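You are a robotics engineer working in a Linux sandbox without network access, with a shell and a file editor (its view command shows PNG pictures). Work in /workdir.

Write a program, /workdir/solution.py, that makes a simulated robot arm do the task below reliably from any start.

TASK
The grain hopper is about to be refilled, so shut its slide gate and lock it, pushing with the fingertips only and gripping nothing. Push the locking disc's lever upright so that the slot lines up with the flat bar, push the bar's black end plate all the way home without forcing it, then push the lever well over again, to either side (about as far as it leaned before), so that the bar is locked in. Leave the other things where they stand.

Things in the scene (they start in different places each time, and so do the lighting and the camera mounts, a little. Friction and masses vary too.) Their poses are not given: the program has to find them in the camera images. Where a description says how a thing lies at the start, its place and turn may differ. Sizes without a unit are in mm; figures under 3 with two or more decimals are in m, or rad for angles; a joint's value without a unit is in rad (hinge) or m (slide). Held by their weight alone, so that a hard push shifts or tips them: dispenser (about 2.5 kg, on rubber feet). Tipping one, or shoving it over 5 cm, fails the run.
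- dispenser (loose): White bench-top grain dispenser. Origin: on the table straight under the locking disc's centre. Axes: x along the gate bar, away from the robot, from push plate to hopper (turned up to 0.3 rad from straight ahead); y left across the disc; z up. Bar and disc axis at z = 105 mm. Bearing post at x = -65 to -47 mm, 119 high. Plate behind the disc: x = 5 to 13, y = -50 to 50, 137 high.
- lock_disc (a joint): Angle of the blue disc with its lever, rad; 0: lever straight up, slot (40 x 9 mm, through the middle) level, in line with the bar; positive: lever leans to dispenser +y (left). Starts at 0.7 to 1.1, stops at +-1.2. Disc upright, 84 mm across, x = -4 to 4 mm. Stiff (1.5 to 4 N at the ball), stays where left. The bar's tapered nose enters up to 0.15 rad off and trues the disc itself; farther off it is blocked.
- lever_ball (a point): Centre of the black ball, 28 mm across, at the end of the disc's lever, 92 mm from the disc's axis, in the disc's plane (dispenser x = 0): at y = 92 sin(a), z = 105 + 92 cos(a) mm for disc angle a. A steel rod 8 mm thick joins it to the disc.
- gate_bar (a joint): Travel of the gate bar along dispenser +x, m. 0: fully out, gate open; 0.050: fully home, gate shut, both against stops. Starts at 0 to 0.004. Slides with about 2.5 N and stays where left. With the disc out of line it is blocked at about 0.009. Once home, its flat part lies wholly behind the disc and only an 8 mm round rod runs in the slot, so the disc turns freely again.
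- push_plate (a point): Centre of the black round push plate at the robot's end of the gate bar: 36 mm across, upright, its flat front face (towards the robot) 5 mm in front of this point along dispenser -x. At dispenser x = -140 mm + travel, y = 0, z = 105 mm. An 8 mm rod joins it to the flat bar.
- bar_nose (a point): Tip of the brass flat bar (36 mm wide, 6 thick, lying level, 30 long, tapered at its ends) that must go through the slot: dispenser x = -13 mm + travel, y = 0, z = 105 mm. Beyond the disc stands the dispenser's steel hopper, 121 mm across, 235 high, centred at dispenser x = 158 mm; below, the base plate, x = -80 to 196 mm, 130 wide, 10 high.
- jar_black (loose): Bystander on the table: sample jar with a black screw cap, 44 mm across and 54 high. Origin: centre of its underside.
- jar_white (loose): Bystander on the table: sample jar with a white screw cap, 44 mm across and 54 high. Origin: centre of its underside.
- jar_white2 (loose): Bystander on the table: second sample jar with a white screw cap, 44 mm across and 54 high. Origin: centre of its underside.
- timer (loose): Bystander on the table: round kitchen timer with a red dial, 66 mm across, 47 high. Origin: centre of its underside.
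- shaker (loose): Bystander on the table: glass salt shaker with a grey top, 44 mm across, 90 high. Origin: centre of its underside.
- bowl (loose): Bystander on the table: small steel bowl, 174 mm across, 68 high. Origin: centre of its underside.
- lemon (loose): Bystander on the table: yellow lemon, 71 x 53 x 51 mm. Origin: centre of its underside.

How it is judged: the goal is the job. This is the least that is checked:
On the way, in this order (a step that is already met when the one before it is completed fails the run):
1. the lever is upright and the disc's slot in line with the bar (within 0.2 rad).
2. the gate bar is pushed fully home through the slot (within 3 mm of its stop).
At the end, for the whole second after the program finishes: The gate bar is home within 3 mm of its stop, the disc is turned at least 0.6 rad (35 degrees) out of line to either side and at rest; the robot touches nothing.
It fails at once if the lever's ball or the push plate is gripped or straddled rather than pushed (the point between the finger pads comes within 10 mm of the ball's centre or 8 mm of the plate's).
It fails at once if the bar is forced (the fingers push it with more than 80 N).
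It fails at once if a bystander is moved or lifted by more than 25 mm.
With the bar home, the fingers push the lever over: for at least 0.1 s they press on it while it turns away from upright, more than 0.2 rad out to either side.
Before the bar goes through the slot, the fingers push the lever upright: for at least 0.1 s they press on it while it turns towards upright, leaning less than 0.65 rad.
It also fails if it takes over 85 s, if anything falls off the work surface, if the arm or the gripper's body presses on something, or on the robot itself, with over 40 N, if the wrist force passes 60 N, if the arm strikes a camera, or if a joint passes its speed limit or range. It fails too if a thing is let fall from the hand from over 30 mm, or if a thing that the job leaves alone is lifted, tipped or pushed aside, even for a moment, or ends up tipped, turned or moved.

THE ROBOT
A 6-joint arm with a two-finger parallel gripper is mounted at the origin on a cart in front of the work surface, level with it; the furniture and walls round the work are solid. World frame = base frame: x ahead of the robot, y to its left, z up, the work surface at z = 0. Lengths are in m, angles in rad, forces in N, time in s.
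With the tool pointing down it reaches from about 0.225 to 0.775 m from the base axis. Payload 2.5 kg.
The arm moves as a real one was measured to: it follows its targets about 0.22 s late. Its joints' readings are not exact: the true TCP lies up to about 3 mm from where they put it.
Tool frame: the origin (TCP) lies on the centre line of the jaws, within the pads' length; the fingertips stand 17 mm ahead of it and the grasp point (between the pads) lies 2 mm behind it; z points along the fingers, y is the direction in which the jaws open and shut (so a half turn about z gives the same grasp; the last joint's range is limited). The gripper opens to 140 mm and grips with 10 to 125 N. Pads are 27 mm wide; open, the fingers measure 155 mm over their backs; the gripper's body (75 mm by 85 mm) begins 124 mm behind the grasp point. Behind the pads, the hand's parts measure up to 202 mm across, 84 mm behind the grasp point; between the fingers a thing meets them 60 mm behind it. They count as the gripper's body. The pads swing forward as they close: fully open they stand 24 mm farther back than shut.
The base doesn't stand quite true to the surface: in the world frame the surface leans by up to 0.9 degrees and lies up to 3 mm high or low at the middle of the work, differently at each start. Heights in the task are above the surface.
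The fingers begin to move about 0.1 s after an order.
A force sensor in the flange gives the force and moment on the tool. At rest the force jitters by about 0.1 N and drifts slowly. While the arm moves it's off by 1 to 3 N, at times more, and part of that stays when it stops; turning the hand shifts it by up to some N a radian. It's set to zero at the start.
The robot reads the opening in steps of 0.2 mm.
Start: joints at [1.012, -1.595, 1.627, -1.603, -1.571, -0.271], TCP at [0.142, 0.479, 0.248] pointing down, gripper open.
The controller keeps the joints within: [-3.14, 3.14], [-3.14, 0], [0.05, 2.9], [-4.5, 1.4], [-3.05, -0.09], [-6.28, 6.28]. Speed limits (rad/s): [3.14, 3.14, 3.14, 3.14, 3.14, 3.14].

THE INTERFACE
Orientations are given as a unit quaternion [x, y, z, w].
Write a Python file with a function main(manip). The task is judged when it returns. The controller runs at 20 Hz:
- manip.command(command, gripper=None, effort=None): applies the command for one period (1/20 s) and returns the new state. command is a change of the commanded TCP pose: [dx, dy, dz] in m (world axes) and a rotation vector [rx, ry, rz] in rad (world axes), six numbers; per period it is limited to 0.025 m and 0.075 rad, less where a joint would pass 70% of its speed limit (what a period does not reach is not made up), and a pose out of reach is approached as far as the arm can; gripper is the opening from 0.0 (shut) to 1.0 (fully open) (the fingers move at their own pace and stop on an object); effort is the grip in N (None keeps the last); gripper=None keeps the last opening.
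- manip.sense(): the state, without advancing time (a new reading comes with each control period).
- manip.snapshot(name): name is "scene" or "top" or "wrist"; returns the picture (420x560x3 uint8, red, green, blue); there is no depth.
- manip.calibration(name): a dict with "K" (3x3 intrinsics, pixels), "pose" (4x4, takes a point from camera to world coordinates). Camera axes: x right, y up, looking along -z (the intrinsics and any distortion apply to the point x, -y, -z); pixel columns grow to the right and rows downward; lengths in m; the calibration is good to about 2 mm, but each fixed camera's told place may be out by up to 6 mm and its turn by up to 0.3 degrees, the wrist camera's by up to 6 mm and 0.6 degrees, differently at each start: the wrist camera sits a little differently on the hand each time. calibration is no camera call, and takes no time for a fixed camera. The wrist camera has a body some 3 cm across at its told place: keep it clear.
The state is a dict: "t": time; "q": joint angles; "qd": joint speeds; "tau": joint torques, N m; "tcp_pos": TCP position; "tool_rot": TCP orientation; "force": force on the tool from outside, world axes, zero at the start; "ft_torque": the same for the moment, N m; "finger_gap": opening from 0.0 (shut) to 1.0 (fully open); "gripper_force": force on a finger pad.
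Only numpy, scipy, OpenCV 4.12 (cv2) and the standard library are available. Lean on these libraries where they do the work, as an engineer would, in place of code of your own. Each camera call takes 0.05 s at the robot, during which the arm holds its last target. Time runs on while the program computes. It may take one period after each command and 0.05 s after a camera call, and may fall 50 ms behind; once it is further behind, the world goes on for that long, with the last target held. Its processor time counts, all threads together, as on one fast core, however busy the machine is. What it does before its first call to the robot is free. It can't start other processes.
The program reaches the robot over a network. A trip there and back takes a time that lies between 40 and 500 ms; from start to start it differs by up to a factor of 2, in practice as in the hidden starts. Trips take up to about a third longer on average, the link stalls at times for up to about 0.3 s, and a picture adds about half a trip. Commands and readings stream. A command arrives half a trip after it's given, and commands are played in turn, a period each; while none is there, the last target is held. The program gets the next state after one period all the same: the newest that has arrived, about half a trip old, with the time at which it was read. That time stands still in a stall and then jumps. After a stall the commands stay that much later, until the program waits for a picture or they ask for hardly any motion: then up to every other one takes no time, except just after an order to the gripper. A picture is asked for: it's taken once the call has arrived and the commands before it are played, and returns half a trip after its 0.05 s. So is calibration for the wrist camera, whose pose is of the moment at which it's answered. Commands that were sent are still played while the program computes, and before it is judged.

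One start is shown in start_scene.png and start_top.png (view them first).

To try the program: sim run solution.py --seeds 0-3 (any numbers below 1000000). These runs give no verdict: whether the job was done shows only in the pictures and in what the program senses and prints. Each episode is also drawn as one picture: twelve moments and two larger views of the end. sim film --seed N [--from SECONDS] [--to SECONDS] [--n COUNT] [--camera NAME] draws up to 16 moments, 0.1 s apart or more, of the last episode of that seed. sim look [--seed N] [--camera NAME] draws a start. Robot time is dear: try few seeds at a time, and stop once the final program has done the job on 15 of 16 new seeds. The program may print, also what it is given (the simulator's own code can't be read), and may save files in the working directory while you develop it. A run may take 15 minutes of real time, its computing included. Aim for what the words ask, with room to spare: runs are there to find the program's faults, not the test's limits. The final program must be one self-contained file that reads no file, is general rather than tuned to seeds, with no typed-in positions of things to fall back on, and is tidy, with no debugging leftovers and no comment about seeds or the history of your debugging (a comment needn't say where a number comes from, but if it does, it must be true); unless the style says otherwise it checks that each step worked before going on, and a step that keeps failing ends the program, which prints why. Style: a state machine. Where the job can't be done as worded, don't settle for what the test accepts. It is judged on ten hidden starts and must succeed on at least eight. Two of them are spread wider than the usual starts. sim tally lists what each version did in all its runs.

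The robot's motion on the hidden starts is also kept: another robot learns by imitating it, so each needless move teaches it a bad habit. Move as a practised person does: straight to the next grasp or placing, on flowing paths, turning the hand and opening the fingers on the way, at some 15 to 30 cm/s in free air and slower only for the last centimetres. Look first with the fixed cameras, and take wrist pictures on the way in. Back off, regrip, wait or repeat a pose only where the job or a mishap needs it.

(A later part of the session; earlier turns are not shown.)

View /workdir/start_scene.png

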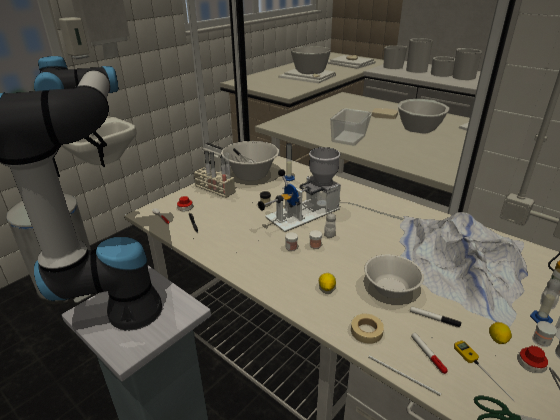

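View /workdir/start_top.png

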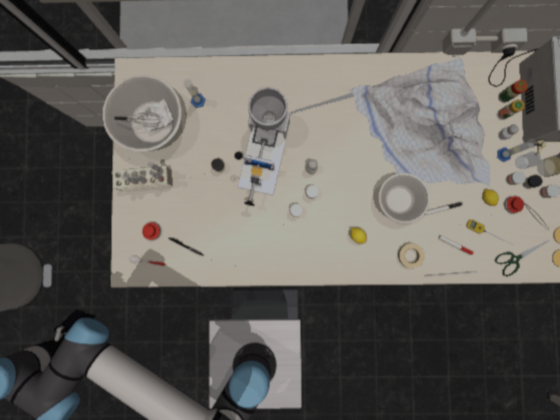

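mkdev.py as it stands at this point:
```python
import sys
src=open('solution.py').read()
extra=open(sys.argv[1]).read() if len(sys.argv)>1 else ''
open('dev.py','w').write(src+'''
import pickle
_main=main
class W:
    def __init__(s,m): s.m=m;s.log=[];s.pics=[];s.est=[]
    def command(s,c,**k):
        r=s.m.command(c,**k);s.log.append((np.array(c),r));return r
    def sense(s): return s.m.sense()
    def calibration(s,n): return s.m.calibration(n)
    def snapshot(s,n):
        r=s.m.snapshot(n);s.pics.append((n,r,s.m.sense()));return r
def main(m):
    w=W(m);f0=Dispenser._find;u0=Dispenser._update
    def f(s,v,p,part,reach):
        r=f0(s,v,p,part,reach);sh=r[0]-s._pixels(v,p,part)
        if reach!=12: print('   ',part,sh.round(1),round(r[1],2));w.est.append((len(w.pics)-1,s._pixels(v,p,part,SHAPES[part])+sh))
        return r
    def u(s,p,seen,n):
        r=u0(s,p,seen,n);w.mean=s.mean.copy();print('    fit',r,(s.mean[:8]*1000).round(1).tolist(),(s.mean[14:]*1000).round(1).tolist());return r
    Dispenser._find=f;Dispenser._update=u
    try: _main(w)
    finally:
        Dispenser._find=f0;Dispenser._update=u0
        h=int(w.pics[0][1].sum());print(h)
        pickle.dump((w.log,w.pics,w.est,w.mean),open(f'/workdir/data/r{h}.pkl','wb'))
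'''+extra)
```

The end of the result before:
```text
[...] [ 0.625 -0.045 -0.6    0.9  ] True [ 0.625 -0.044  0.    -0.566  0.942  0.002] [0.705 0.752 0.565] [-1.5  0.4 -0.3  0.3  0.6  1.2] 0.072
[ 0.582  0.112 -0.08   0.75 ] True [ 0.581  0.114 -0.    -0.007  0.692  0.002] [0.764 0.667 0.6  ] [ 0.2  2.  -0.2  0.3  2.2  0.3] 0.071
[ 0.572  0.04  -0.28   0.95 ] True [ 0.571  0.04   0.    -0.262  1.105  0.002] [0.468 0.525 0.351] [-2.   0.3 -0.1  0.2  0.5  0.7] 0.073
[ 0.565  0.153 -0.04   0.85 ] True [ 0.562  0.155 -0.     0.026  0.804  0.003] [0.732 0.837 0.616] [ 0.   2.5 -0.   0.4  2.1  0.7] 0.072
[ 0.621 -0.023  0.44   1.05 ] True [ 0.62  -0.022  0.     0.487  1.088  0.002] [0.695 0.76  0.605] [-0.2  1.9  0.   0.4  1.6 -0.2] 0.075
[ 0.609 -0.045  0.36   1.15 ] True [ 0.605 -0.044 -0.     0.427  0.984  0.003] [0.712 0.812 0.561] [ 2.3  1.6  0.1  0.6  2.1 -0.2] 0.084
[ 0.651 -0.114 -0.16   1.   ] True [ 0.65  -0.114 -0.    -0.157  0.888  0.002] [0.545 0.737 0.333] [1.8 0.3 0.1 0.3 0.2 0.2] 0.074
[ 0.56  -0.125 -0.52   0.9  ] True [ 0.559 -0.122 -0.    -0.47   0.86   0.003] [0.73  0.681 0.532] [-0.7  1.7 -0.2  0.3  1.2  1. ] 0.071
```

```bash
cd /workdir; python3 mkdev.py; sim run dev.py --seeds 0
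cat > a.py <<'E'
import pickle,cv2,numpy as np,sys,solution as S
np.set_printoptions(precision=1,suppress=True,linewidth=170)
def load(h): return pickle.load(open(f'data/r{h}.pkl','rb'))
def pics(h):
    log,pics,est,mean=load(h);out=[]
    for i,(n,im,s) in enumerate(pics):
        if n!='wrist':continue
        b=cv2.resize(im[120:300,190:370,::-1],None,fx=3,fy=3,interpolation=cv2.INTER_CUBIC)
        for j,px in est:
            if j==i: cv2.polylines(b,[cv2.convexHull(np.round(((px-[190,120])+.5)*3-.5).astype(np.int32))],True,(0,255,0))
        out.append(b)
    return np.hstack(out)
def trace(h):
    log,pics,est,mean=load(h);m=S.Dispenser(0,0,0,0);m.mean=mean
    t=np.array([s['t'] for c,s in log]);P=np.array([m.from_world(S.fingertips(s)) for c,s in log])*1000
    F=np.array([s['force']@m._axes(mean) for c,s in log]);return t,P,F,np.array([c for c,s in log])
if __name__=="__main__":
    h=sys.argv[1];cv2.imwrite('z.png',pics(h));t,P,F,C=trace(h)
    for i in range(35,len(t)): print(round(t[i],2),P[i],F[i],round(np.linalg.norm(C[i,:3])*2e4))
E
python3 a.py $(ls -t data | head -1 | tr -dc 0-9)
```

View /workdir/z.png

```text
seed 0: ran (25.92 s, 0.55 s of it while the program computed)
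  peaks (forces smoothed over 0.04 s; joint_speed as a share of its limit): {'wrist_N': 19.41, 'joint_speed': 0.24}
  printed:
        ball [-0.5  2.3] 0.72
        brass [-0.1  0.2] 0.74
        plate [1.6 1.4] 0.53
        fit True [589.4, -53.5, -0.0, -0.3, -0.7, -413.9, 1037.6, 2.6] [0.0, 0.0, 0.0, 0.0, 0.0, 0.0]
        tips [2.7 5.7] 0.54
        ball [6.4 6.8] 0.75
        brass [4.3 4.4] 0.75
        fit True [587.0, -56.0, 0.3, -0.4, -1.1, -409.7, 1027.3, 2.9] [-1.6, 3.9, 0.1, 1.4, 1.6, -0.7]
      3.4 s  the lever leans 1.03 rad
        ball [-0.1  0.9] 0.42
        fit True [586.7, -55.8, 0.4, -0.7, -1.7, -411.4, 0.1, 3.0] [-1.7, 4.0, -0.2, 0.9, 1.6, -0.9]
      6.2 s  the lever is upright, at 0.00 rad
     10.0 s  the bar is home: its stop was felt at 48.8 mm
     10.3 s  the lever did not go over
        ball [-0.7 -1.4] 0.79
        fit True [587.8, -56.1, 0.4, -0.6, -1.6, -411.0, 6.0, 3.0] [-1.7, 4.0, -0.4, 0.8, 1.6, -0.9]
     12.3 s  the lever stands at 0.01 rad
     15.9 s  the bar is home: its stop was felt at 48.2 mm
     16.3 s  the lever did not go over
        ball [-0.6  0.2] 0.8
        fit True [587.7, -56.1, 0.4, -0.6, -1.6, -411.0, 6.1, 3.0] [-1.7, 4.0, -0.4, 0.8, 1.6, -0.9]
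     18.2 s  the lever stands at 0.01 rad
     21.9 s  the bar is home: its stop was felt at 48.3 mm
     22.3 s  the lever did not go over
        ball [-0.6 -0.9] 0.79
        fit True [588.4, -56.3, 0.4, -0.6, -1.6, -411.0, 6.0, 3.0] [-1.7, 4.0, -0.4, 0.8, 1.6, -0.9]
     24.4 s  the lever stands at 0.01 rad
    Stopped: step 'push_bar' did not work in 3 tries
    66912593
seed 0 drawn, picture: /workdir/pics/film_14_0.png
1 run
2.11 [-268.1  203.4  191.7] [ 8.  -2.   1.2] 278
2.16 [-254.8  199.2  190.3] [ 7.9 -2.6  0.7] 278
2.21 [-241.6  195.   188.8] [ 6.8 -3.6  1.4] 279
2.26 [-228.3  190.9  187.4] [ 8.9 -2.7  1.9] 279
2.3 [-217.2  187.4  186.2] [ 8.4 -2.5  1.9] 280
2.36 [-201.8  182.5  184.5] [ 8.4 -3.5  0.9] 280
2.41 [-188.5  178.4  183. ] [ 9.9 -3.8  1.1] 280
2.46 [-175.2  174.2  181.6] [ 9.4 -4.2  0.9] 281
2.51 [-161.9  170.1  180.1] [ 9.3 -5.6  0.9] 279
2.56 [-148.7  165.9  178.7] [ 9.9 -4.8  2.1] 262
2.61 [-135.4  161.8  177.2] [10.2 -5.5  1.3] 221
2.66 [-122.1  157.7  175.8] [10.  -5.3  1.6] 158
2.71 [-108.9  153.5  174.4] [10.1 -5.1  0.8] 90
2.76 [-96.  149.5 172.9] [11.3 -4.4  0.6] 36
2.8 [-85.7 146.3 171.7] [12.1 -6.1  0.5] 8
2.86 [-72.9 142.2 170.1] [11.6 -6.7  1.8] 0
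2.91 [-63.9 139.2 168.9] [12.8 -7.1  1.3] 0
2.96 [-57.  136.8 167.9] [11.8 -6.8  1.9] 0
3.01 [-51.9 135.1 167.2] [11.3 -8.   1.5] 0
3.05 [-49.  134.1 166.8] [12.3 -7.1  1.7] 0
3.1 [-46.5 133.2 166.5] [11.5 -6.5  1.8] 0
3.15 [-44.8 132.6 166.3] [11.5 -7.5  1.1] 0
3.21 [-43.6 132.2 166.2] [11.1 -7.6  1.5] 0
3.53 [-41.9 131.6 166. ] [10.4 -7.1  2. ] 6
3.58 [-41.8 131.6 166. ] [10.3 -7.3  1.9] 26
3.63 [-41.8 131.6 166. ] [10.2 -7.4  1.6] 60
3.68 [-41.8 131.6 166. ] [10.3 -7.1  2. ] 100
3.73 [-41.7 131.5 165.9] [10.4 -7.1  1.8] 134
3.78 [-41.3 131.4 165.4] [10.5 -7.6  2.3] 153
3.83 [-40.6 131.  164.4] [10.6 -7.4  2.7] 159
3.88 [-39.3 130.4 162.5] [10.9 -7.1  2.4] 157
3.92 [-37.6 129.4 160.2] [ 9.8 -6.8  2.3] 151
3.98 [-34.5 127.6 155.9] [10.1 -6.9  2.9] 139
4.03 [-31.2 125.6 151.6] [10.  -6.8  2.6] 121
4.08 [-27.5 123.  147.1] [11.3 -7.4  2. ] 98
4.13 [-23.4 120.  142.6] [11.7 -8.3  1.8] 75
4.18 [-19.2 116.7 138.4] [11.3 -7.7  1.4] 58
4.23 [-15.  113.2 134.8] [11.6 -7.9  1.8] 48
4.28 [-11.1 109.7 132. ] [11.1 -7.2  1.1] 46
4.32 [ -8.2 106.9 130.1] [10.3 -7.5  1.1] 48
4.38 [ -4.8 103.2 128.5] [10.4 -7.5  1.2] 52
4.43 [ -2.5 100.4 127.8] [10.9 -6.8  1.5] 58
4.48 [ -0.9  97.9 127.7] [10.9 -6.7  1.6] 64
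4.53 [  0.3  95.6 128.1] [11.1 -6.7  1.3] 70
4.58 [  1.   93.9 128.8] [11.1 -6.8  0.9] 76
4.63 [  1.6  91.7 130.4] [11.  -6.6  1.2] 80
4.68 [  1.9  90.4 131.8] [10.6 -5.   0.7] 84
4.73 [  2.   89.  134.1] [9.3 0.2 3.3] 86
4.78 [  2.1  87.8 136.5] [7.9 2.1 4.2] 86
4.83 [  2.2  86.4 139.2] [8.6 3.  4.9] 87
4.88 [  2.2  85.  141.7] [9.3 2.3 4.8] 87
4.92 [  2.3  83.1 144.7] [10.   2.   5.2] 87
4.98 [  2.3  80.6 148.2] [11.2  0.5  5.6] 87
5.03 [  2.3  78.3 151.3] [11.5 -0.4  5.3] 87
5.08 [  2.3  75.9 154.4] [11.  -0.9  4.4] 87
5.13 [  2.2  73.3 157.4] [10.9 -2.2  4.2] 87
5.18 [  2.2  70.7 160.3] [11.7 -3.3  4.6] 87
5.23 [  2.2  67.9 163.2] [12.6 -2.9  4.7] 87
5.28 [  2.1  64.9 165.9] [12.8 -3.3  4.2] 87
5.33 [  2.1  61.9 168.5] [12.1 -3.8  4. ] 85
5.38 [  2.   58.8 171. ] [12.5 -3.6  4.5] 82
5.42 [  1.9  56.1 172.9] [12.7 -4.8  3.8] 78
5.48 [  1.9  52.8 175.2] [12.8 -4.9  3.8] 72
5.53 [  1.8  48.9 177.5] [13.4 -5.6  3.4] 66
5.58 [  1.7  46.  179.1] [12.9 -5.6  3.2] 58
5.63 [  1.6  42.1 181.1] [12.3 -5.9  2.5] 47
5.68 [  1.5  38.8 182.6] [13.  -6.3  2.5] 33
5.72 [  1.4  36.1 183.6] [13.6 -6.7  2.7] 18
5.78 [  1.3  33.1 184.8] [12.3 -7.1  1.7] 7
5.82 [  1.2  30.3 185.8] [12.2 -7.2  1.4] 2
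5.88 [  1.1  27.6 186.8] [12.2 -7.6  1.8] 0
5.93 [  1.1  25.7 187.4] [11.9 -6.8  1.4] 0
5.98 [  1.   24.2 188. ] [11.3 -6.8  1.7] 0
6.03 [  1.1  23.2 188.4] [11.4 -6.7  1.2] 0
6.28 [  1.   21.6 189. ] [11.6 -6.6  1. ] 7
6.33 [  1.   21.5 189. ] [11.7 -6.5  0.9] 30
6.38 [  1.   21.4 189. ] [11.9 -6.2  0.7] 71
6.43 [  0.9  21.4 189.1] [11.8 -6.6  1.1] 124
6.48 [  0.8  21.4 189.1] [12.2 -6.6  1.5] 175
6.52 [  0.4  21.5 189.2] [12.6 -7.2  1.8] 215
6.58 [ -1.1  21.7 189.3] [11.9 -7.9  2.5] 241
6.63 [ -3.9  22.  189.4] [12.  -8.   2.6] 258
6.68 [ -8.3  22.4 189.5] [13.1 -7.8  2.7] 269
6.73 [-14.5  22.8 189.6] [12.6 -8.6  2.8] 276
6.78 [-21.   23.  189.5] [12.1 -8.4  2.7] 279
6.83 [-31.8  22.9 189.2] [12.5 -8.2  2.8] 279
6.88 [-42.4  22.5 188.5] [12.8 -7.6  4. ] 277
6.93 [-54.   21.7 187.2] [11.8 -7.8  3.6] 272
6.98 [-66.1  20.6 185.5] [11.6 -7.9  3.1] 263
7.02 [-76.6  19.5 183.6] [12.  -8.6  2.9] 248
7.08 [-91.4  17.6 180.2] [11.6 -7.8  3.3] 229
7.13 [-104.    15.9  176.5] [10.7 -8.   3.9] 207
7.18 [-116.4   14.   172.1] [10.6 -7.6  3.5] 184
7.23 [-128.1   12.2  167. ] [10.7 -7.   2.7] 160
7.28 [-139.1   10.3  161.4] [11.2 -8.3  2.8] 137
7.33 [-149.     8.6  155.2] [10.9 -8.4  2.8] 114
7.38 [-157.6    6.9  148.7] [10.9 -8.2  3.1] 95
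7.43 [-164.8    5.5  141.9] [10.6 -8.1  2.9] 79
7.48 [-170.5    4.2  135.2] [10.4 -7.7  2.8] 68
7.53 [-174.5    3.1  128.7] [10.6 -7.6  2.5] 59
7.58 [-177.     2.3  122.7] [11.2 -7.9  1.9] 52
7.63 [-178.1    1.6  117.4] [10.2 -8.1  2.3] 48
7.68 [-178.2    1.2  113.7] [10.  -8.2  2.3] 46
7.72 [-177.5    0.8  110.1] [10.3 -8.   1.8] 45
7.78 [-175.9    0.5  107.1] [10.9 -7.4  2.2] 45
7.83 [-174.3    0.3  105.1] [10.7 -8.   2.9] 45
7.88 [-172.3    0.2  103.7] [10.8 -8.2  3.2] 45
7.93 [-170.3    0.1  102.8] [10.8 -7.5  2.5] 45
7.98 [-168.1    0.   102.2] [10.6 -8.6  2.7] 45
8.03 [-165.9   -0.   101.7] [10.9 -8.3  2.6] 45
8.07 [-164.1   -0.   101.5] [10.9 -7.3  2.5] 45
8.12 [-161.9   -0.   101.3] [10.4 -8.   2.8] 45
8.18 [-159.3   -0.1  101.2] [10.8 -8.2  2.7] 45
8.23 [-157.1   -0.1  101.1] [ 7.1 -8.4  4.2] 45
8.28 [-154.9   -0.   101. ] [ 7.8 -8.2  4.6] 45
8.33 [-152.7   -0.   101. ] [ 8.4 -9.2  5.2] 45
8.38 [-150.4   -0.   101. ] [ 7.4 -8.5  4.8] 45
8.43 [-148.2   -0.   101. ] [ 7.7 -8.9  4.6] 45
8.48 [-145.9   -0.   100.9] [ 8.2 -8.4  4.7] 45
8.53 [-143.7   -0.   100.9] [ 7.9 -7.6  4.1] 45
8.58 [-141.5   -0.   100.9] [ 7.8 -8.   3.8] 44
8.63 [-139.2   -0.   100.9] [ 8.1 -8.8  3.6] 42
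8.68 [-137.    -0.   100.9] [ 7.8 -8.5  3.7] 40
8.73 [-134.7   -0.   100.9] [ 8.5 -7.7  4.3] 36
8.78 [-132.5   -0.   100.9] [ 8.6 -7.8  4. ] 32
8.82 [-130.7   -0.   100.9] [ 7.7 -7.9  3.4] 29
8.88 [-128.5   -0.   100.9] [ 7.8 -8.2  3.3] 25
8.93 [-126.1   -0.   100.9] [ 7.3 -8.5  3.9] 22
8.98 [-124.2   -0.   100.9] [ 7.9 -8.7  4.3] 19
9.03 [-122.4   -0.   100.9] [ 8.2 -8.8  4.2] 15
9.07 [-121.1   -0.   100.8] [ 8.  -8.7  3.9] 11
9.13 [-119.3   -0.   100.8] [ 8.  -8.1  3.9] 8
9.18 [-118.2   -0.   100.8] [ 8.2 -8.   3.9] 7
9.23 [-116.9   -0.   100.8] [ 7.9 -8.1  3.7] 6
9.28 [-115.9   -0.   100.8] [ 8.3 -8.   4.1] 6
9.33 [-115.1   -0.   100.8] [ 8.4 -7.7  3.7] 6
9.38 [-114.4   -0.   100.9] [ 8.5 -7.5  3.6] 6
9.43 [-113.9   -0.   100.9] [ 8.2 -8.1  3.8] 6
9.45 [-113.7   -0.   100.9] [ 8.2 -8.   3.7] 6
9.52 [-113.    -0.   100.9] [ 8.6 -8.   3.4] 6
9.58 [-112.6   -0.   100.8] [ 8.3 -8.2  3.7] 6
9.63 [-112.3   -0.   100.9] [ 8.5 -8.   3.6] 6
9.68 [-112.    -0.   100.9] [ 8.3 -8.7  3.9] 6
9.73 [-111.7   -0.   100.8] [ 8.4 -8.4  3.6] 6
9.78 [-111.5   -0.   100.9] [ 8.4 -8.6  3.6] 6
9.83 [-111.2   -0.   100.9] [ 8.5 -8.5  4. ] 6
9.88 [-111.    -0.   100.8] [ 5.6 -8.4  5.5] 6
9.93 [-110.9   -0.   100.7] [ 2.8 -8.6  7.8] 6
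9.98 [-110.7   -0.   100.7] [-1.4 -9.2 10.4] 52
10.03 [-110.6    0.   100.6] [-4.9 -9.3 12.5] 6
10.08 [-110.4    0.   100.6] [-5.6 -9.1 13.5] 26
10.13 [-110.1    0.1  100.7] [-3.4 -8.8 11.8] 59
10.18 [-110.     0.1  100.6] [-2.6 -8.7 11.6] 97
10.22 [-110.1    0.1  100.7] [ 0.5 -8.6  9.6] 128
10.28 [-110.5    0.1  100.8] [ 7.3 -8.4  4.3] 147
10.32 [-110.8    0.1  101.2] [10.7 -8.3  2.1] 400
10.38 [-111.5    0.3  102.5] [11.  -8.5  2. ] 6
10.43 [-112.6    0.8  104.6] [11.5 -8.3  1.5] 26
10.48 [-113.6    1.4  107.1] [11.3 -8.   1.9] 59
10.52 [-113.9    2.3  110. ] [10.3 -8.   4.7] 97
10.58 [-113.4    2.2  109.7] [11.  -8.2  3. ] 130
10.63 [-113.1    1.9  108.2] [11.8 -8.6  2.7] 149
10.68 [-113.     1.6  107.3] [11.8 -8.2  2.5] 156
10.73 [-113.4    1.6  107.3] [11.5 -8.4  2. ] 158
10.78 [-114.2    1.8  108.6] [11.1 -8.9  2.1] 158
10.83 [-115.2    2.4  111.3] [11.1 -8.7  1.7] 159
10.88 [-116.3    3.5  115.3] [11.1 -8.5  2.2] 159
10.93 [-117.2    5.   120.4] [11.2 -8.9  1. ] 159
10.98 [-117.6    6.8  126.2] [11.3 -8.6  1.8] 159
11.03 [-117.5    8.9  132.6] [11.  -8.8  2.2] 159
11.08 [-116.8   11.2  139.2] [10.9 -8.9  1.2] 160
11.13 [-115.5   13.5  146. ] [10.6 -8.9  2.5] 160
11.18 [-113.7   15.9  152.9] [10.3 -8.1  1.4] 160
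11.23 [-111.3   18.3  159.7] [10.2 -7.7  2.4] 160
11.28 [-109.    20.2  165.4] [ 9.9 -8.7  2.4] 160
11.32 [-105.8   22.4  172.2] [10.  -9.1  1.9] 160
11.38 [-101.6   24.7  179.9] [10.5 -8.3  2.5] 160
11.42 [-98.2  26.3 185.4] [11.4 -9.   1.1] 157
11.48 [-93.2  28.2 192.8] [10.6 -8.2  1.5] 145
11.52 [-89.3  29.4 198. ] [10.5 -8.2  2.1] 119
11.58 [-83.6  30.9 205.1] [10.5 -8.   2.2] 83
11.63 [-78.4  31.8 210.9] [10.8 -8.9  3.6] 45
11.68 [-73.1  32.5 216.6] [11.4 -8.5  3.5] 17
11.73 [-67.7  33.  222. ] [12.  -8.5  2.9] 3
11.78 [-62.7  33.3 226.8] [12.1 -8.2  2.8] 0
11.83 [-58.2  33.4 230.9] [11.2 -8.6  2.5] 0
11.88 [-54.5  33.5 234.2] [11.6 -8.7  2.7] 0
11.93 [-51.6  33.5 236.6] [12.3 -7.9  2.9] 0
11.98 [-49.6  33.4 238.4] [11.5 -8.4  2.7] 0
12.02 [-48.5  33.4 239.4] [11.2 -8.9  2.1] 0
12.08 [-47.4  33.4 240.4] [11.1 -8.2  2.6] 0
12.41 [-45.8  33.4 241.8] [10.2 -8.   2.3] 7
12.46 [-45.7  33.4 241.8] [10.3 -8.   2.3] 30
12.51 [-45.7  33.4 241.8] [10.6 -7.8  2.3] 72
12.56 [-45.7  33.4 241.8] [10.6 -8.   2.4] 125
12.61 [-45.9  33.5 241.8] [10.9 -7.9  2.5] 178
12.66 [-46.6  33.5 241.8] [11.7 -7.9  2.9] 220
12.7 [-47.8  33.7 241.5] [11.9 -8.3  2.6] 247
12.76 [-51.1  33.9 241. ] [12.1 -7.9  3.3] 264
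12.81 [-55.7  34.1 240. ] [11.9 -7.5  3. ] 273
12.86 [-61.8  34.  238.4] [12.1 -8.4  2.9] 278
12.91 [-69.2  33.5 236. ] [12.2 -8.2  3. ] 278
12.95 [-76.3  32.8 233.3] [12.3 -8.6  3.7] 276
13.0 [-85.7  31.4 229.1] [12.3 -8.   3.7] 271
13.06 [-97.4  29.1 223. ] [11.7 -7.6  3.8] 260
13.11 [-107.7   26.8  216.7] [11.2 -7.5  3.1] 244
13.16 [-118.    24.3  209.7] [11.6 -7.8  3.7] 225
13.2 [-126.4   22.   203.2] [11.  -8.3  3.6] 205
13.26 [-137.6   18.8  193.5] [10.8 -8.   3. ] 184
13.31 [-146.5   16.1  184.7] [10.9 -8.2  2.6] 163
13.36 [-154.5   13.5  175.7] [11.5 -8.1  2.8] 143
13.4 [-160.4   11.5  168.2] [10.3 -8.1  2.7] 123
13.45 [-166.5    9.3  159.2] [10.1 -7.6  3.9] 104
13.51 [-172.2    7.1  149.1] [10.2 -7.7  2.6] 88
13.55 [-175.3    5.7  142.2] [10.3 -8.   2.4] 74
13.61 [-178.2    4.1  133.3] [10.4 -8.1  2.2] 63
13.66 [-179.6    3.   126.4] [10.6 -8.4  2.5] 55
13.71 [-179.9    2.2  120.4] [10.6 -8.4  2.2] 50
13.76 [-179.4    1.5  115.4] [10.8 -8.1  2.2] 47
13.81 [-178.2    1.   111.4] [10.2 -8.7  2.9] 45
13.86 [-176.6    0.7  108.4] [10.3 -8.3  2.9] 45
13.9 [-175.     0.5  106.4] [10.1 -8.3  2.8] 45
13.95 [-173.     0.3  104.7] [ 9.6 -8.6  2.8] 45
14.01 [-170.5    0.2  103.3] [10.7 -8.   2.8] 45
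14.05 [-168.6    0.1  102.6] [10.3 -7.8  2.6] 45
14.1 [-166.4    0.1  102.1] [10.4 -8.1  3.4] 45
14.16 [-163.8    0.   101.7] [10.6 -7.9  2.8] 45
14.2 [-161.9    0.   101.5] [10.7 -8.1  2.6] 45
14.26 [-159.3   -0.   101.3] [10.6 -8.3  2.4] 45
14.3 [-157.4   -0.   101.2] [10.6 -8.   2.7] 45
14.36 [-154.8   -0.   101.1] [10.8 -8.3  2.5] 45
14.41 [-152.5   -0.   101.1] [11.3 -8.3  2.8] 45
14.46 [-150.3   -0.   101.1] [11.  -8.5  2.4] 45
14.51 [-148.    -0.   101.1] [10.7 -8.1  3.3] 45
14.56 [-145.8   -0.   101.1] [10.7 -8.6  2.5] 45
14.61 [-143.6   -0.   101.1] [11.1 -8.5  2.7] 45
14.66 [-141.3   -0.   101.1] [10.6 -8.2  2.2] 45
14.7 [-139.4   -0.   101.1] [10.8 -8.1  2.3] 43
14.75 [-137.2   -0.   101.1] [10.7 -8.5  2.5] 41
14.8 [-134.9   -0.   101.1] [10.9 -8.4  2.8] 38
14.86 [-132.3   -0.   101.1] [10.6 -8.6  2.5] 34
14.91 [-130.1   -0.   101.1] [10.7 -8.7  2.2] 31
14.96 [-127.9   -0.   101. ] [10.5 -8.   2.8] 27
15.01 [-125.8   -0.   101. ] [10.4 -8.4  2.6] 24
15.06 [-123.8   -0.   101. ] [10.5 -8.2  2.9] 21
15.1 [-122.3   -0.   101. ] [10.5 -7.8  3.1] 17
15.16 [-120.3   -0.   101. ] [10.3 -8.5  2.4] 13
15.21 [-118.7   -0.   101. ] [10.8 -8.6  3. ] 10
15.26 [-117.3   -0.   101. ] [10.8 -8.4  2.6] 7
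15.31 [-116.1   -0.   101. ] [10.9 -8.5  2.4] 6
15.35 [-115.2   -0.   101. ] [11.1 -8.5  2.4] 6
15.41 [-114.1   -0.   101. ] [10.9 -8.6  2.6] 6
15.46 [-113.4   -0.1  101.1] [10.8 -8.   2.8] 6
15.51 [-112.8   -0.1  101. ] [10.6 -8.6  2.4] 6
15.56 [-112.3   -0.   101. ] [10.9 -8.9  2.5] 6
15.61 [-111.8   -0.   101. ] [11.  -8.4  2.5] 6
15.66 [-111.5   -0.1  101. ] [11.5 -8.   2. ] 6
15.71 [-111.1   -0.   101. ] [11.4 -7.6  2.8] 6
15.76 [-110.8   -0.   101. ] [11.1 -7.6  2.6] 6
15.81 [-110.5   -0.   100.9] [ 8.5 -8.3  3.6] 6
15.86 [-110.4   -0.   100.9] [ 5.  -8.4  5.7] 6
15.91 [-110.2   -0.   100.8] [ 1.3 -8.3  8. ] 44
15.96 [-110.1    0.   100.8] [-1.9 -8.7 10.4] 6
16.01 [-109.9    0.   100.7] [-5.5 -9.  13. ] 26
16.06 [-109.9    0.   100.7] [-5.8 -9.2 13.7] 59
16.11 [-110.     0.1  100.7] [-2.5 -9.2 11.1] 97
16.16 [-110.3    0.   100.8] [ 2.6 -8.6  6.8] 128
16.21 [-110.6    0.1  101.2] [ 9.2 -8.9  0.7] 147
16.26 [-111.1    0.2  102.3] [11.2 -8.3  2.2] 400
16.31 [-112.     0.7  104.2] [11.1 -9.1  1.9] 6
16.36 [-113.1    1.4  107.3] [11.2 -8.8  1.7] 26
16.4 [-113.5    2.2  109.8] [10.1 -8.3  4.3] 59
16.4 [-113.5    2.2  109.8] [10.1 -8.3  4.3] 97
16.51 [-112.8    1.9  108.5] [11.4 -7.6  2.2] 130
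16.55 [-112.8    1.6  107.5] [11.2 -7.7  2.1] 149
16.61 [-113.     1.4  107. ] [11.5 -7.8  1.9] 156
16.66 [-113.5    1.5  107.6] [11.2 -8.2  1.9] 158
16.7 [-114.3    1.8  109. ] [10.7 -8.2  1.5] 158
16.75 [-115.4    2.5  111.9] [10.8 -8.3  1.6] 159
16.81 [-116.6    3.8  116.9] [11.  -8.2  1.9] 159
16.86 [-117.3    5.5  122.3] [11.4 -8.4  2.1] 159
16.91 [-117.6    7.4  128.3] [11.4 -8.6  1.7] 159
16.96 [-117.2    9.5  134.8] [10.5 -9.2  2. ] 159
17.01 [-116.3   11.9  141.5] [11.2 -9.1  2.7] 160
17.05 [-115.1   13.8  147.2] [11.3 -8.3  2.8] 160
17.11 [-112.8   16.6  155.1] [10.6 -8.1  3.5] 160
17.16 [-110.2   19.   162. ] [10.3 -7.9  2.7] 160
17.21 [-107.2   21.2  168.8] [10.8 -8.3  2.1] 160
17.26 [-103.8   23.3  175.5] [10.9 -8.5  2.3] 160
17.31 [-100.    25.3  182. ] [ 9.6 -8.7  2.4] 160
17.35 [-96.6  26.8 187.4] [10.9 -8.3  2.1] 158
17.41 [-91.4  28.7 194.7] [10.9 -8.4  1.8] 147
17.46 [-86.6  30.1 200.9] [10.6 -8.3  1.9] 123
17.51 [-81.5  31.2 206.8] [10.9 -8.3  1.5] 87
17.56 [-76.3  32.1 212.6] [10.  -7.7  1. ] 49
17.6 [-71.7  32.7 217.3] [10.5 -7.8  1.4] 19
17.66 [-65.5  33.2 223.4] [10.1 -7.8  2.9] 4
17.71 [-60.5  33.5 228. ] [10.4 -8.2  2.8] 0
17.76 [-56.1  33.6 231.9] [10.8 -8.1  2.7] 0
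17.81 [-52.6  33.6 235. ] [11.3 -8.1  2.8] 0
17.86 [-50.   33.6 237.2] [11.3 -7.6  2.2] 0
17.9 [-48.4  33.6 238.5] [11.2 -7.6  2.3] 0
17.96 [-46.9  33.6 239.9] [11.1 -8.   3. ] 0
18.0 [-46.2  33.6 240.5] [11.  -7.8  3. ] 0
18.38 [-44.6  33.6 241.8] [10.9 -8.1  2.5] 7
18.42 [-44.5  33.6 241.8] [11.1 -8.2  2.6] 30
18.48 [-44.5  33.6 241.9] [11.3 -8.3  2.5] 72
18.52 [-44.6  33.6 241.9] [11.2 -8.3  2.7] 125
18.58 [-44.8  33.6 241.9] [11.4 -8.3  2.9] 178
18.62 [-45.4  33.7 241.8] [11.1 -8.   1.8] 220
18.68 [-47.   33.9 241.5] [12.  -7.9  2.6] 247
18.72 [-49.4  34.1 241.1] [11.9 -8.4  2.9] 263
18.77 [-54.6  34.3 240. ] [12.6 -7.8  3.3] 273
18.82 [-60.9  34.2 238.3] [11.5 -7.   3.2] 278
18.88 [-68.8  33.6 235.8] [12.  -7.3  2.9] 278
18.92 [-77.8  32.6 232.2] [12.4 -7.6  3.3] 277
18.97 [-85.9  31.3 228.6] [11.2 -7.6  3. ] 271
19.02 [-96.1  29.4 223.3] [12.1 -8.6  2.8] 261
19.08 [-108.3   26.7  216. ] [10.8 -8.6  2.5] 245
19.12 [-118.6   24.1  208.8] [10.9 -9.3  3.7] 226
19.18 [-128.7   21.4  201. ] [10.1 -7.8  3.5] 206
19.23 [-138.2   18.6  192.6] [10.4 -8.1  3.8] 185
19.27 [-147.1   15.9  183.8] [10.2 -8.5  2.7] 165
19.32 [-155.    13.3  174.8] [11.  -8.8  2.5] 145
19.38 [-162.    11.   165.7] [10.4 -8.4  1.8] 125
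19.42 [-167.8    8.8  156.8] [10.7 -8.   2.4] 106
19.48 [-172.6    7.   148.3] [10.1 -8.5  2.4] 89
19.52 [-176.1    5.4  140.1] [10.8 -8.7  2.6] 75
19.57 [-178.1    4.3  133.8] [11.  -8.5  2.5] 64
19.62 [-179.7    3.   125.8] [10.4 -7.8  2.6] 56
19.67 [-180.     2.3  120.8] [10.2 -7.9  2.1] 50
19.72 [-179.6    1.6  115.8] [10.3 -8.5  2.5] 47
19.77 [-178.2    1.   111.1] [10.7 -8.2  2.5] 45
19.82 [-176.5    0.7  108.1] [10.6 -8.6  2.1] 45
19.87 [-174.9    0.5  106.2] [10.7 -8.9  2. ] 45
19.92 [-172.5    0.3  104.3] [10.9 -8.4  3. ] 45
19.98 [-170.4    0.2  103.2] [10.9 -8.5  2.8] 45
20.02 [-168.2    0.1  102.4] [10.9 -8.   2.7] 45
20.08 [-166.     0.1  102. ] [10.9 -7.4  2.4] 45
20.12 [-164.1    0.   101.7] [10.6 -8.1  2.7] 45
20.18 [-161.5    0.   101.4] [11.2 -8.2  3.1] 45
20.23 [-159.2    0.   101.3] [10.3 -8.5  2.4] 45
20.27 [-157.    -0.   101.2] [11.2 -8.7  2.3] 45
20.32 [-154.7   -0.   101.2] [11.1 -8.   2.6] 45
20.38 [-152.5   -0.   101.1] [11.1 -8.6  2.5] 45
20.42 [-150.2   -0.   101.1] [11.3 -8.1  2.2] 45
20.47 [-148.4   -0.   101.1] [11.1 -8.2  2.5] 45
20.52 [-145.8   -0.   101.1] [11.3 -8.5  2.7] 45
20.58 [-143.6   -0.   101.1] [10.9 -8.   2.7] 45
20.62 [-141.4   -0.   101.1] [11.  -8.   2.1] 45
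20.68 [-139.2   -0.   101.1] [11.  -8.   2.2] 44
20.72 [-137.    -0.   101.1] [10.5 -7.9  2.3] 41
20.78 [-134.8   -0.   101.1] [10.4 -8.3  2.8] 38
20.82 [-132.6   -0.   101.1] [10.6 -8.7  3. ] 35
20.88 [-130.4   -0.   101.1] [11.  -8.4  2.6] 31
20.92 [-128.6   -0.   101. ] [10.2 -8.4  1.8] 27
20.98 [-126.1   -0.   101. ] [11.1 -8.1  2.4] 24
21.02 [-124.1   -0.   101. ] [10.5 -7.9  2.8] 21
21.08 [-122.3   -0.   101. ] [11.2 -8.1  2.6] 17
21.12 [-120.5   -0.   101. ] [10.7 -8.   2.8] 13
21.18 [-119.   -0.  101.] [10.6 -8.3  3. ] 10
21.22 [-117.5   -0.   101. ] [11.4 -8.   3.1] 7
21.28 [-116.3   -0.   101. ] [10.8 -7.7  2.9] 6
21.32 [-115.2   -0.   101. ] [10.6 -8.   2.6] 6
21.38 [-114.3   -0.   101. ] [10.6 -8.1  3.3] 6
21.42 [-113.6   -0.   101.1] [11.  -7.4  2.7] 6
21.48 [-113.   -0.  101.] [10.5 -7.8  2.6] 6
21.52 [-112.5   -0.   101. ] [10.6 -7.9  2.6] 6
21.58 [-112.   -0.  101.] [10.8 -7.6  2.2] 6
21.62 [-111.6   -0.   101. ] [10.9 -8.   2.2] 6
21.68 [-111.3   -0.   101. ] [10.8 -8.   1.9] 6
21.72 [-110.9   -0.   101. ] [10.9 -7.9  2.5] 6
21.77 [-110.7   -0.   101. ] [10.  -7.3  2.7] 6
21.82 [-110.4   -0.   100.9] [ 7.1 -7.8  4.6] 6
21.87 [-110.3   -0.   100.8] [ 4.3 -8.1  6.9] 6
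21.92 [-110.1    0.   100.8] [ 0.1 -8.5  9.5] 45
21.98 [-110.     0.   100.7] [-3.5 -8.9 11.8] 6
22.02 [-109.9    0.   100.7] [-6.3 -9.2 13.6] 26
22.08 [-109.7    0.1  100.7] [-3.2 -9.  12. ] 59
22.12 [-109.8    0.1  100.8] [-0.3 -8.9  9.9] 97
22.18 [-110.1    0.1  100.9] [ 4.5 -8.6  5.9] 128
22.22 [-110.4    0.1  101.1] [ 9.4 -8.3  1.4] 147
22.28 [-111.     0.3  102.3] [10.8 -8.3  2. ] 400
22.32 [-111.9    0.7  104.2] [11.4 -8.   1.5] 6
22.38 [-113.     1.5  107.2] [10.6 -7.5  2. ] 26
22.42 [-113.4    2.3  110.1] [10.9 -7.1  4.8] 59
22.48 [-112.9    2.3  110. ] [11.4 -7.9  3. ] 97
22.52 [-112.7    2.   108.5] [11.4 -7.9  2.3] 130
22.57 [-112.6    1.7  107.5] [11.6 -8.5  2.4] 149
22.62 [-113.     1.5  107.2] [11.5 -8.6  1.8] 156
22.68 [-113.7    1.7  108.3] [11.5 -9.   1.5] 158
22.72 [-114.8    2.2  110.8] [11.2 -8.8  1.5] 158
22.78 [-115.9    3.2  114.6] [11.3 -8.6  1.6] 159
22.82 [-116.8    4.7  119.5] [10.7 -7.4  1.5] 159
22.88 [-117.3    6.4  125.2] [10.8 -7.3  1.8] 159
22.92 [-117.3    8.5  131.5] [10.4 -8.3  2.5] 159
22.98 [-116.6   10.7  138.1] [10.1 -8.7  2. ] 159
23.02 [-115.4   13.1  144.9] [10.  -8.5  1.8] 160
23.08 [-113.7   15.5  151.8] [10.7 -9.   3. ] 160
23.12 [-111.4   17.9  158.6] [10.2 -8.   3.1] 160
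23.18 [-108.6   20.2  165.4] [ 9.3 -8.3  1.8] 160
23.22 [-105.4   22.3  172.2] [ 9.7 -8.   2.7] 160
23.28 [-101.8   24.4  178.8] [10.6 -8.2  1.9] 160
23.32 [-98.5  26.  184.2] [10.9 -7.9  2.3] 160
23.38 [-93.5  28.  191.7] [10.6 -7.9  2.6] 157
23.42 [-88.9  29.5 197.9] [10.6 -7.8  2.9] 147
23.48 [-84.   30.7 203.9] [11.  -8.3  2.3] 122
23.52 [-79.7  31.6 208.9] [10.4 -7.4  2.4] 85
23.58 [-73.5  32.5 215.5] [11.5 -8.1  2.3] 48
23.62 [-69.   33.  220.1] [10.7 -8.1  2.2] 19
23.68 [-62.9  33.4 225.9] [ 9.6 -8.7  2.9] 4
23.72 [-58.2  33.6 230.1] [11.2 -8.3  3.1] 0
23.78 [-54.3  33.7 233.6] [11.1 -7.8  3.4] 0
23.82 [-51.2  33.7 236.2] [12.  -7.6  3. ] 0
23.88 [-49.   33.6 238.1] [11.2 -8.3  3.4] 0
23.92 [-47.5  33.6 239.4] [11.4 -8.2  2.3] 0
23.98 [-46.5  33.6 240.3] [10.9 -8.4  2. ] 0
```

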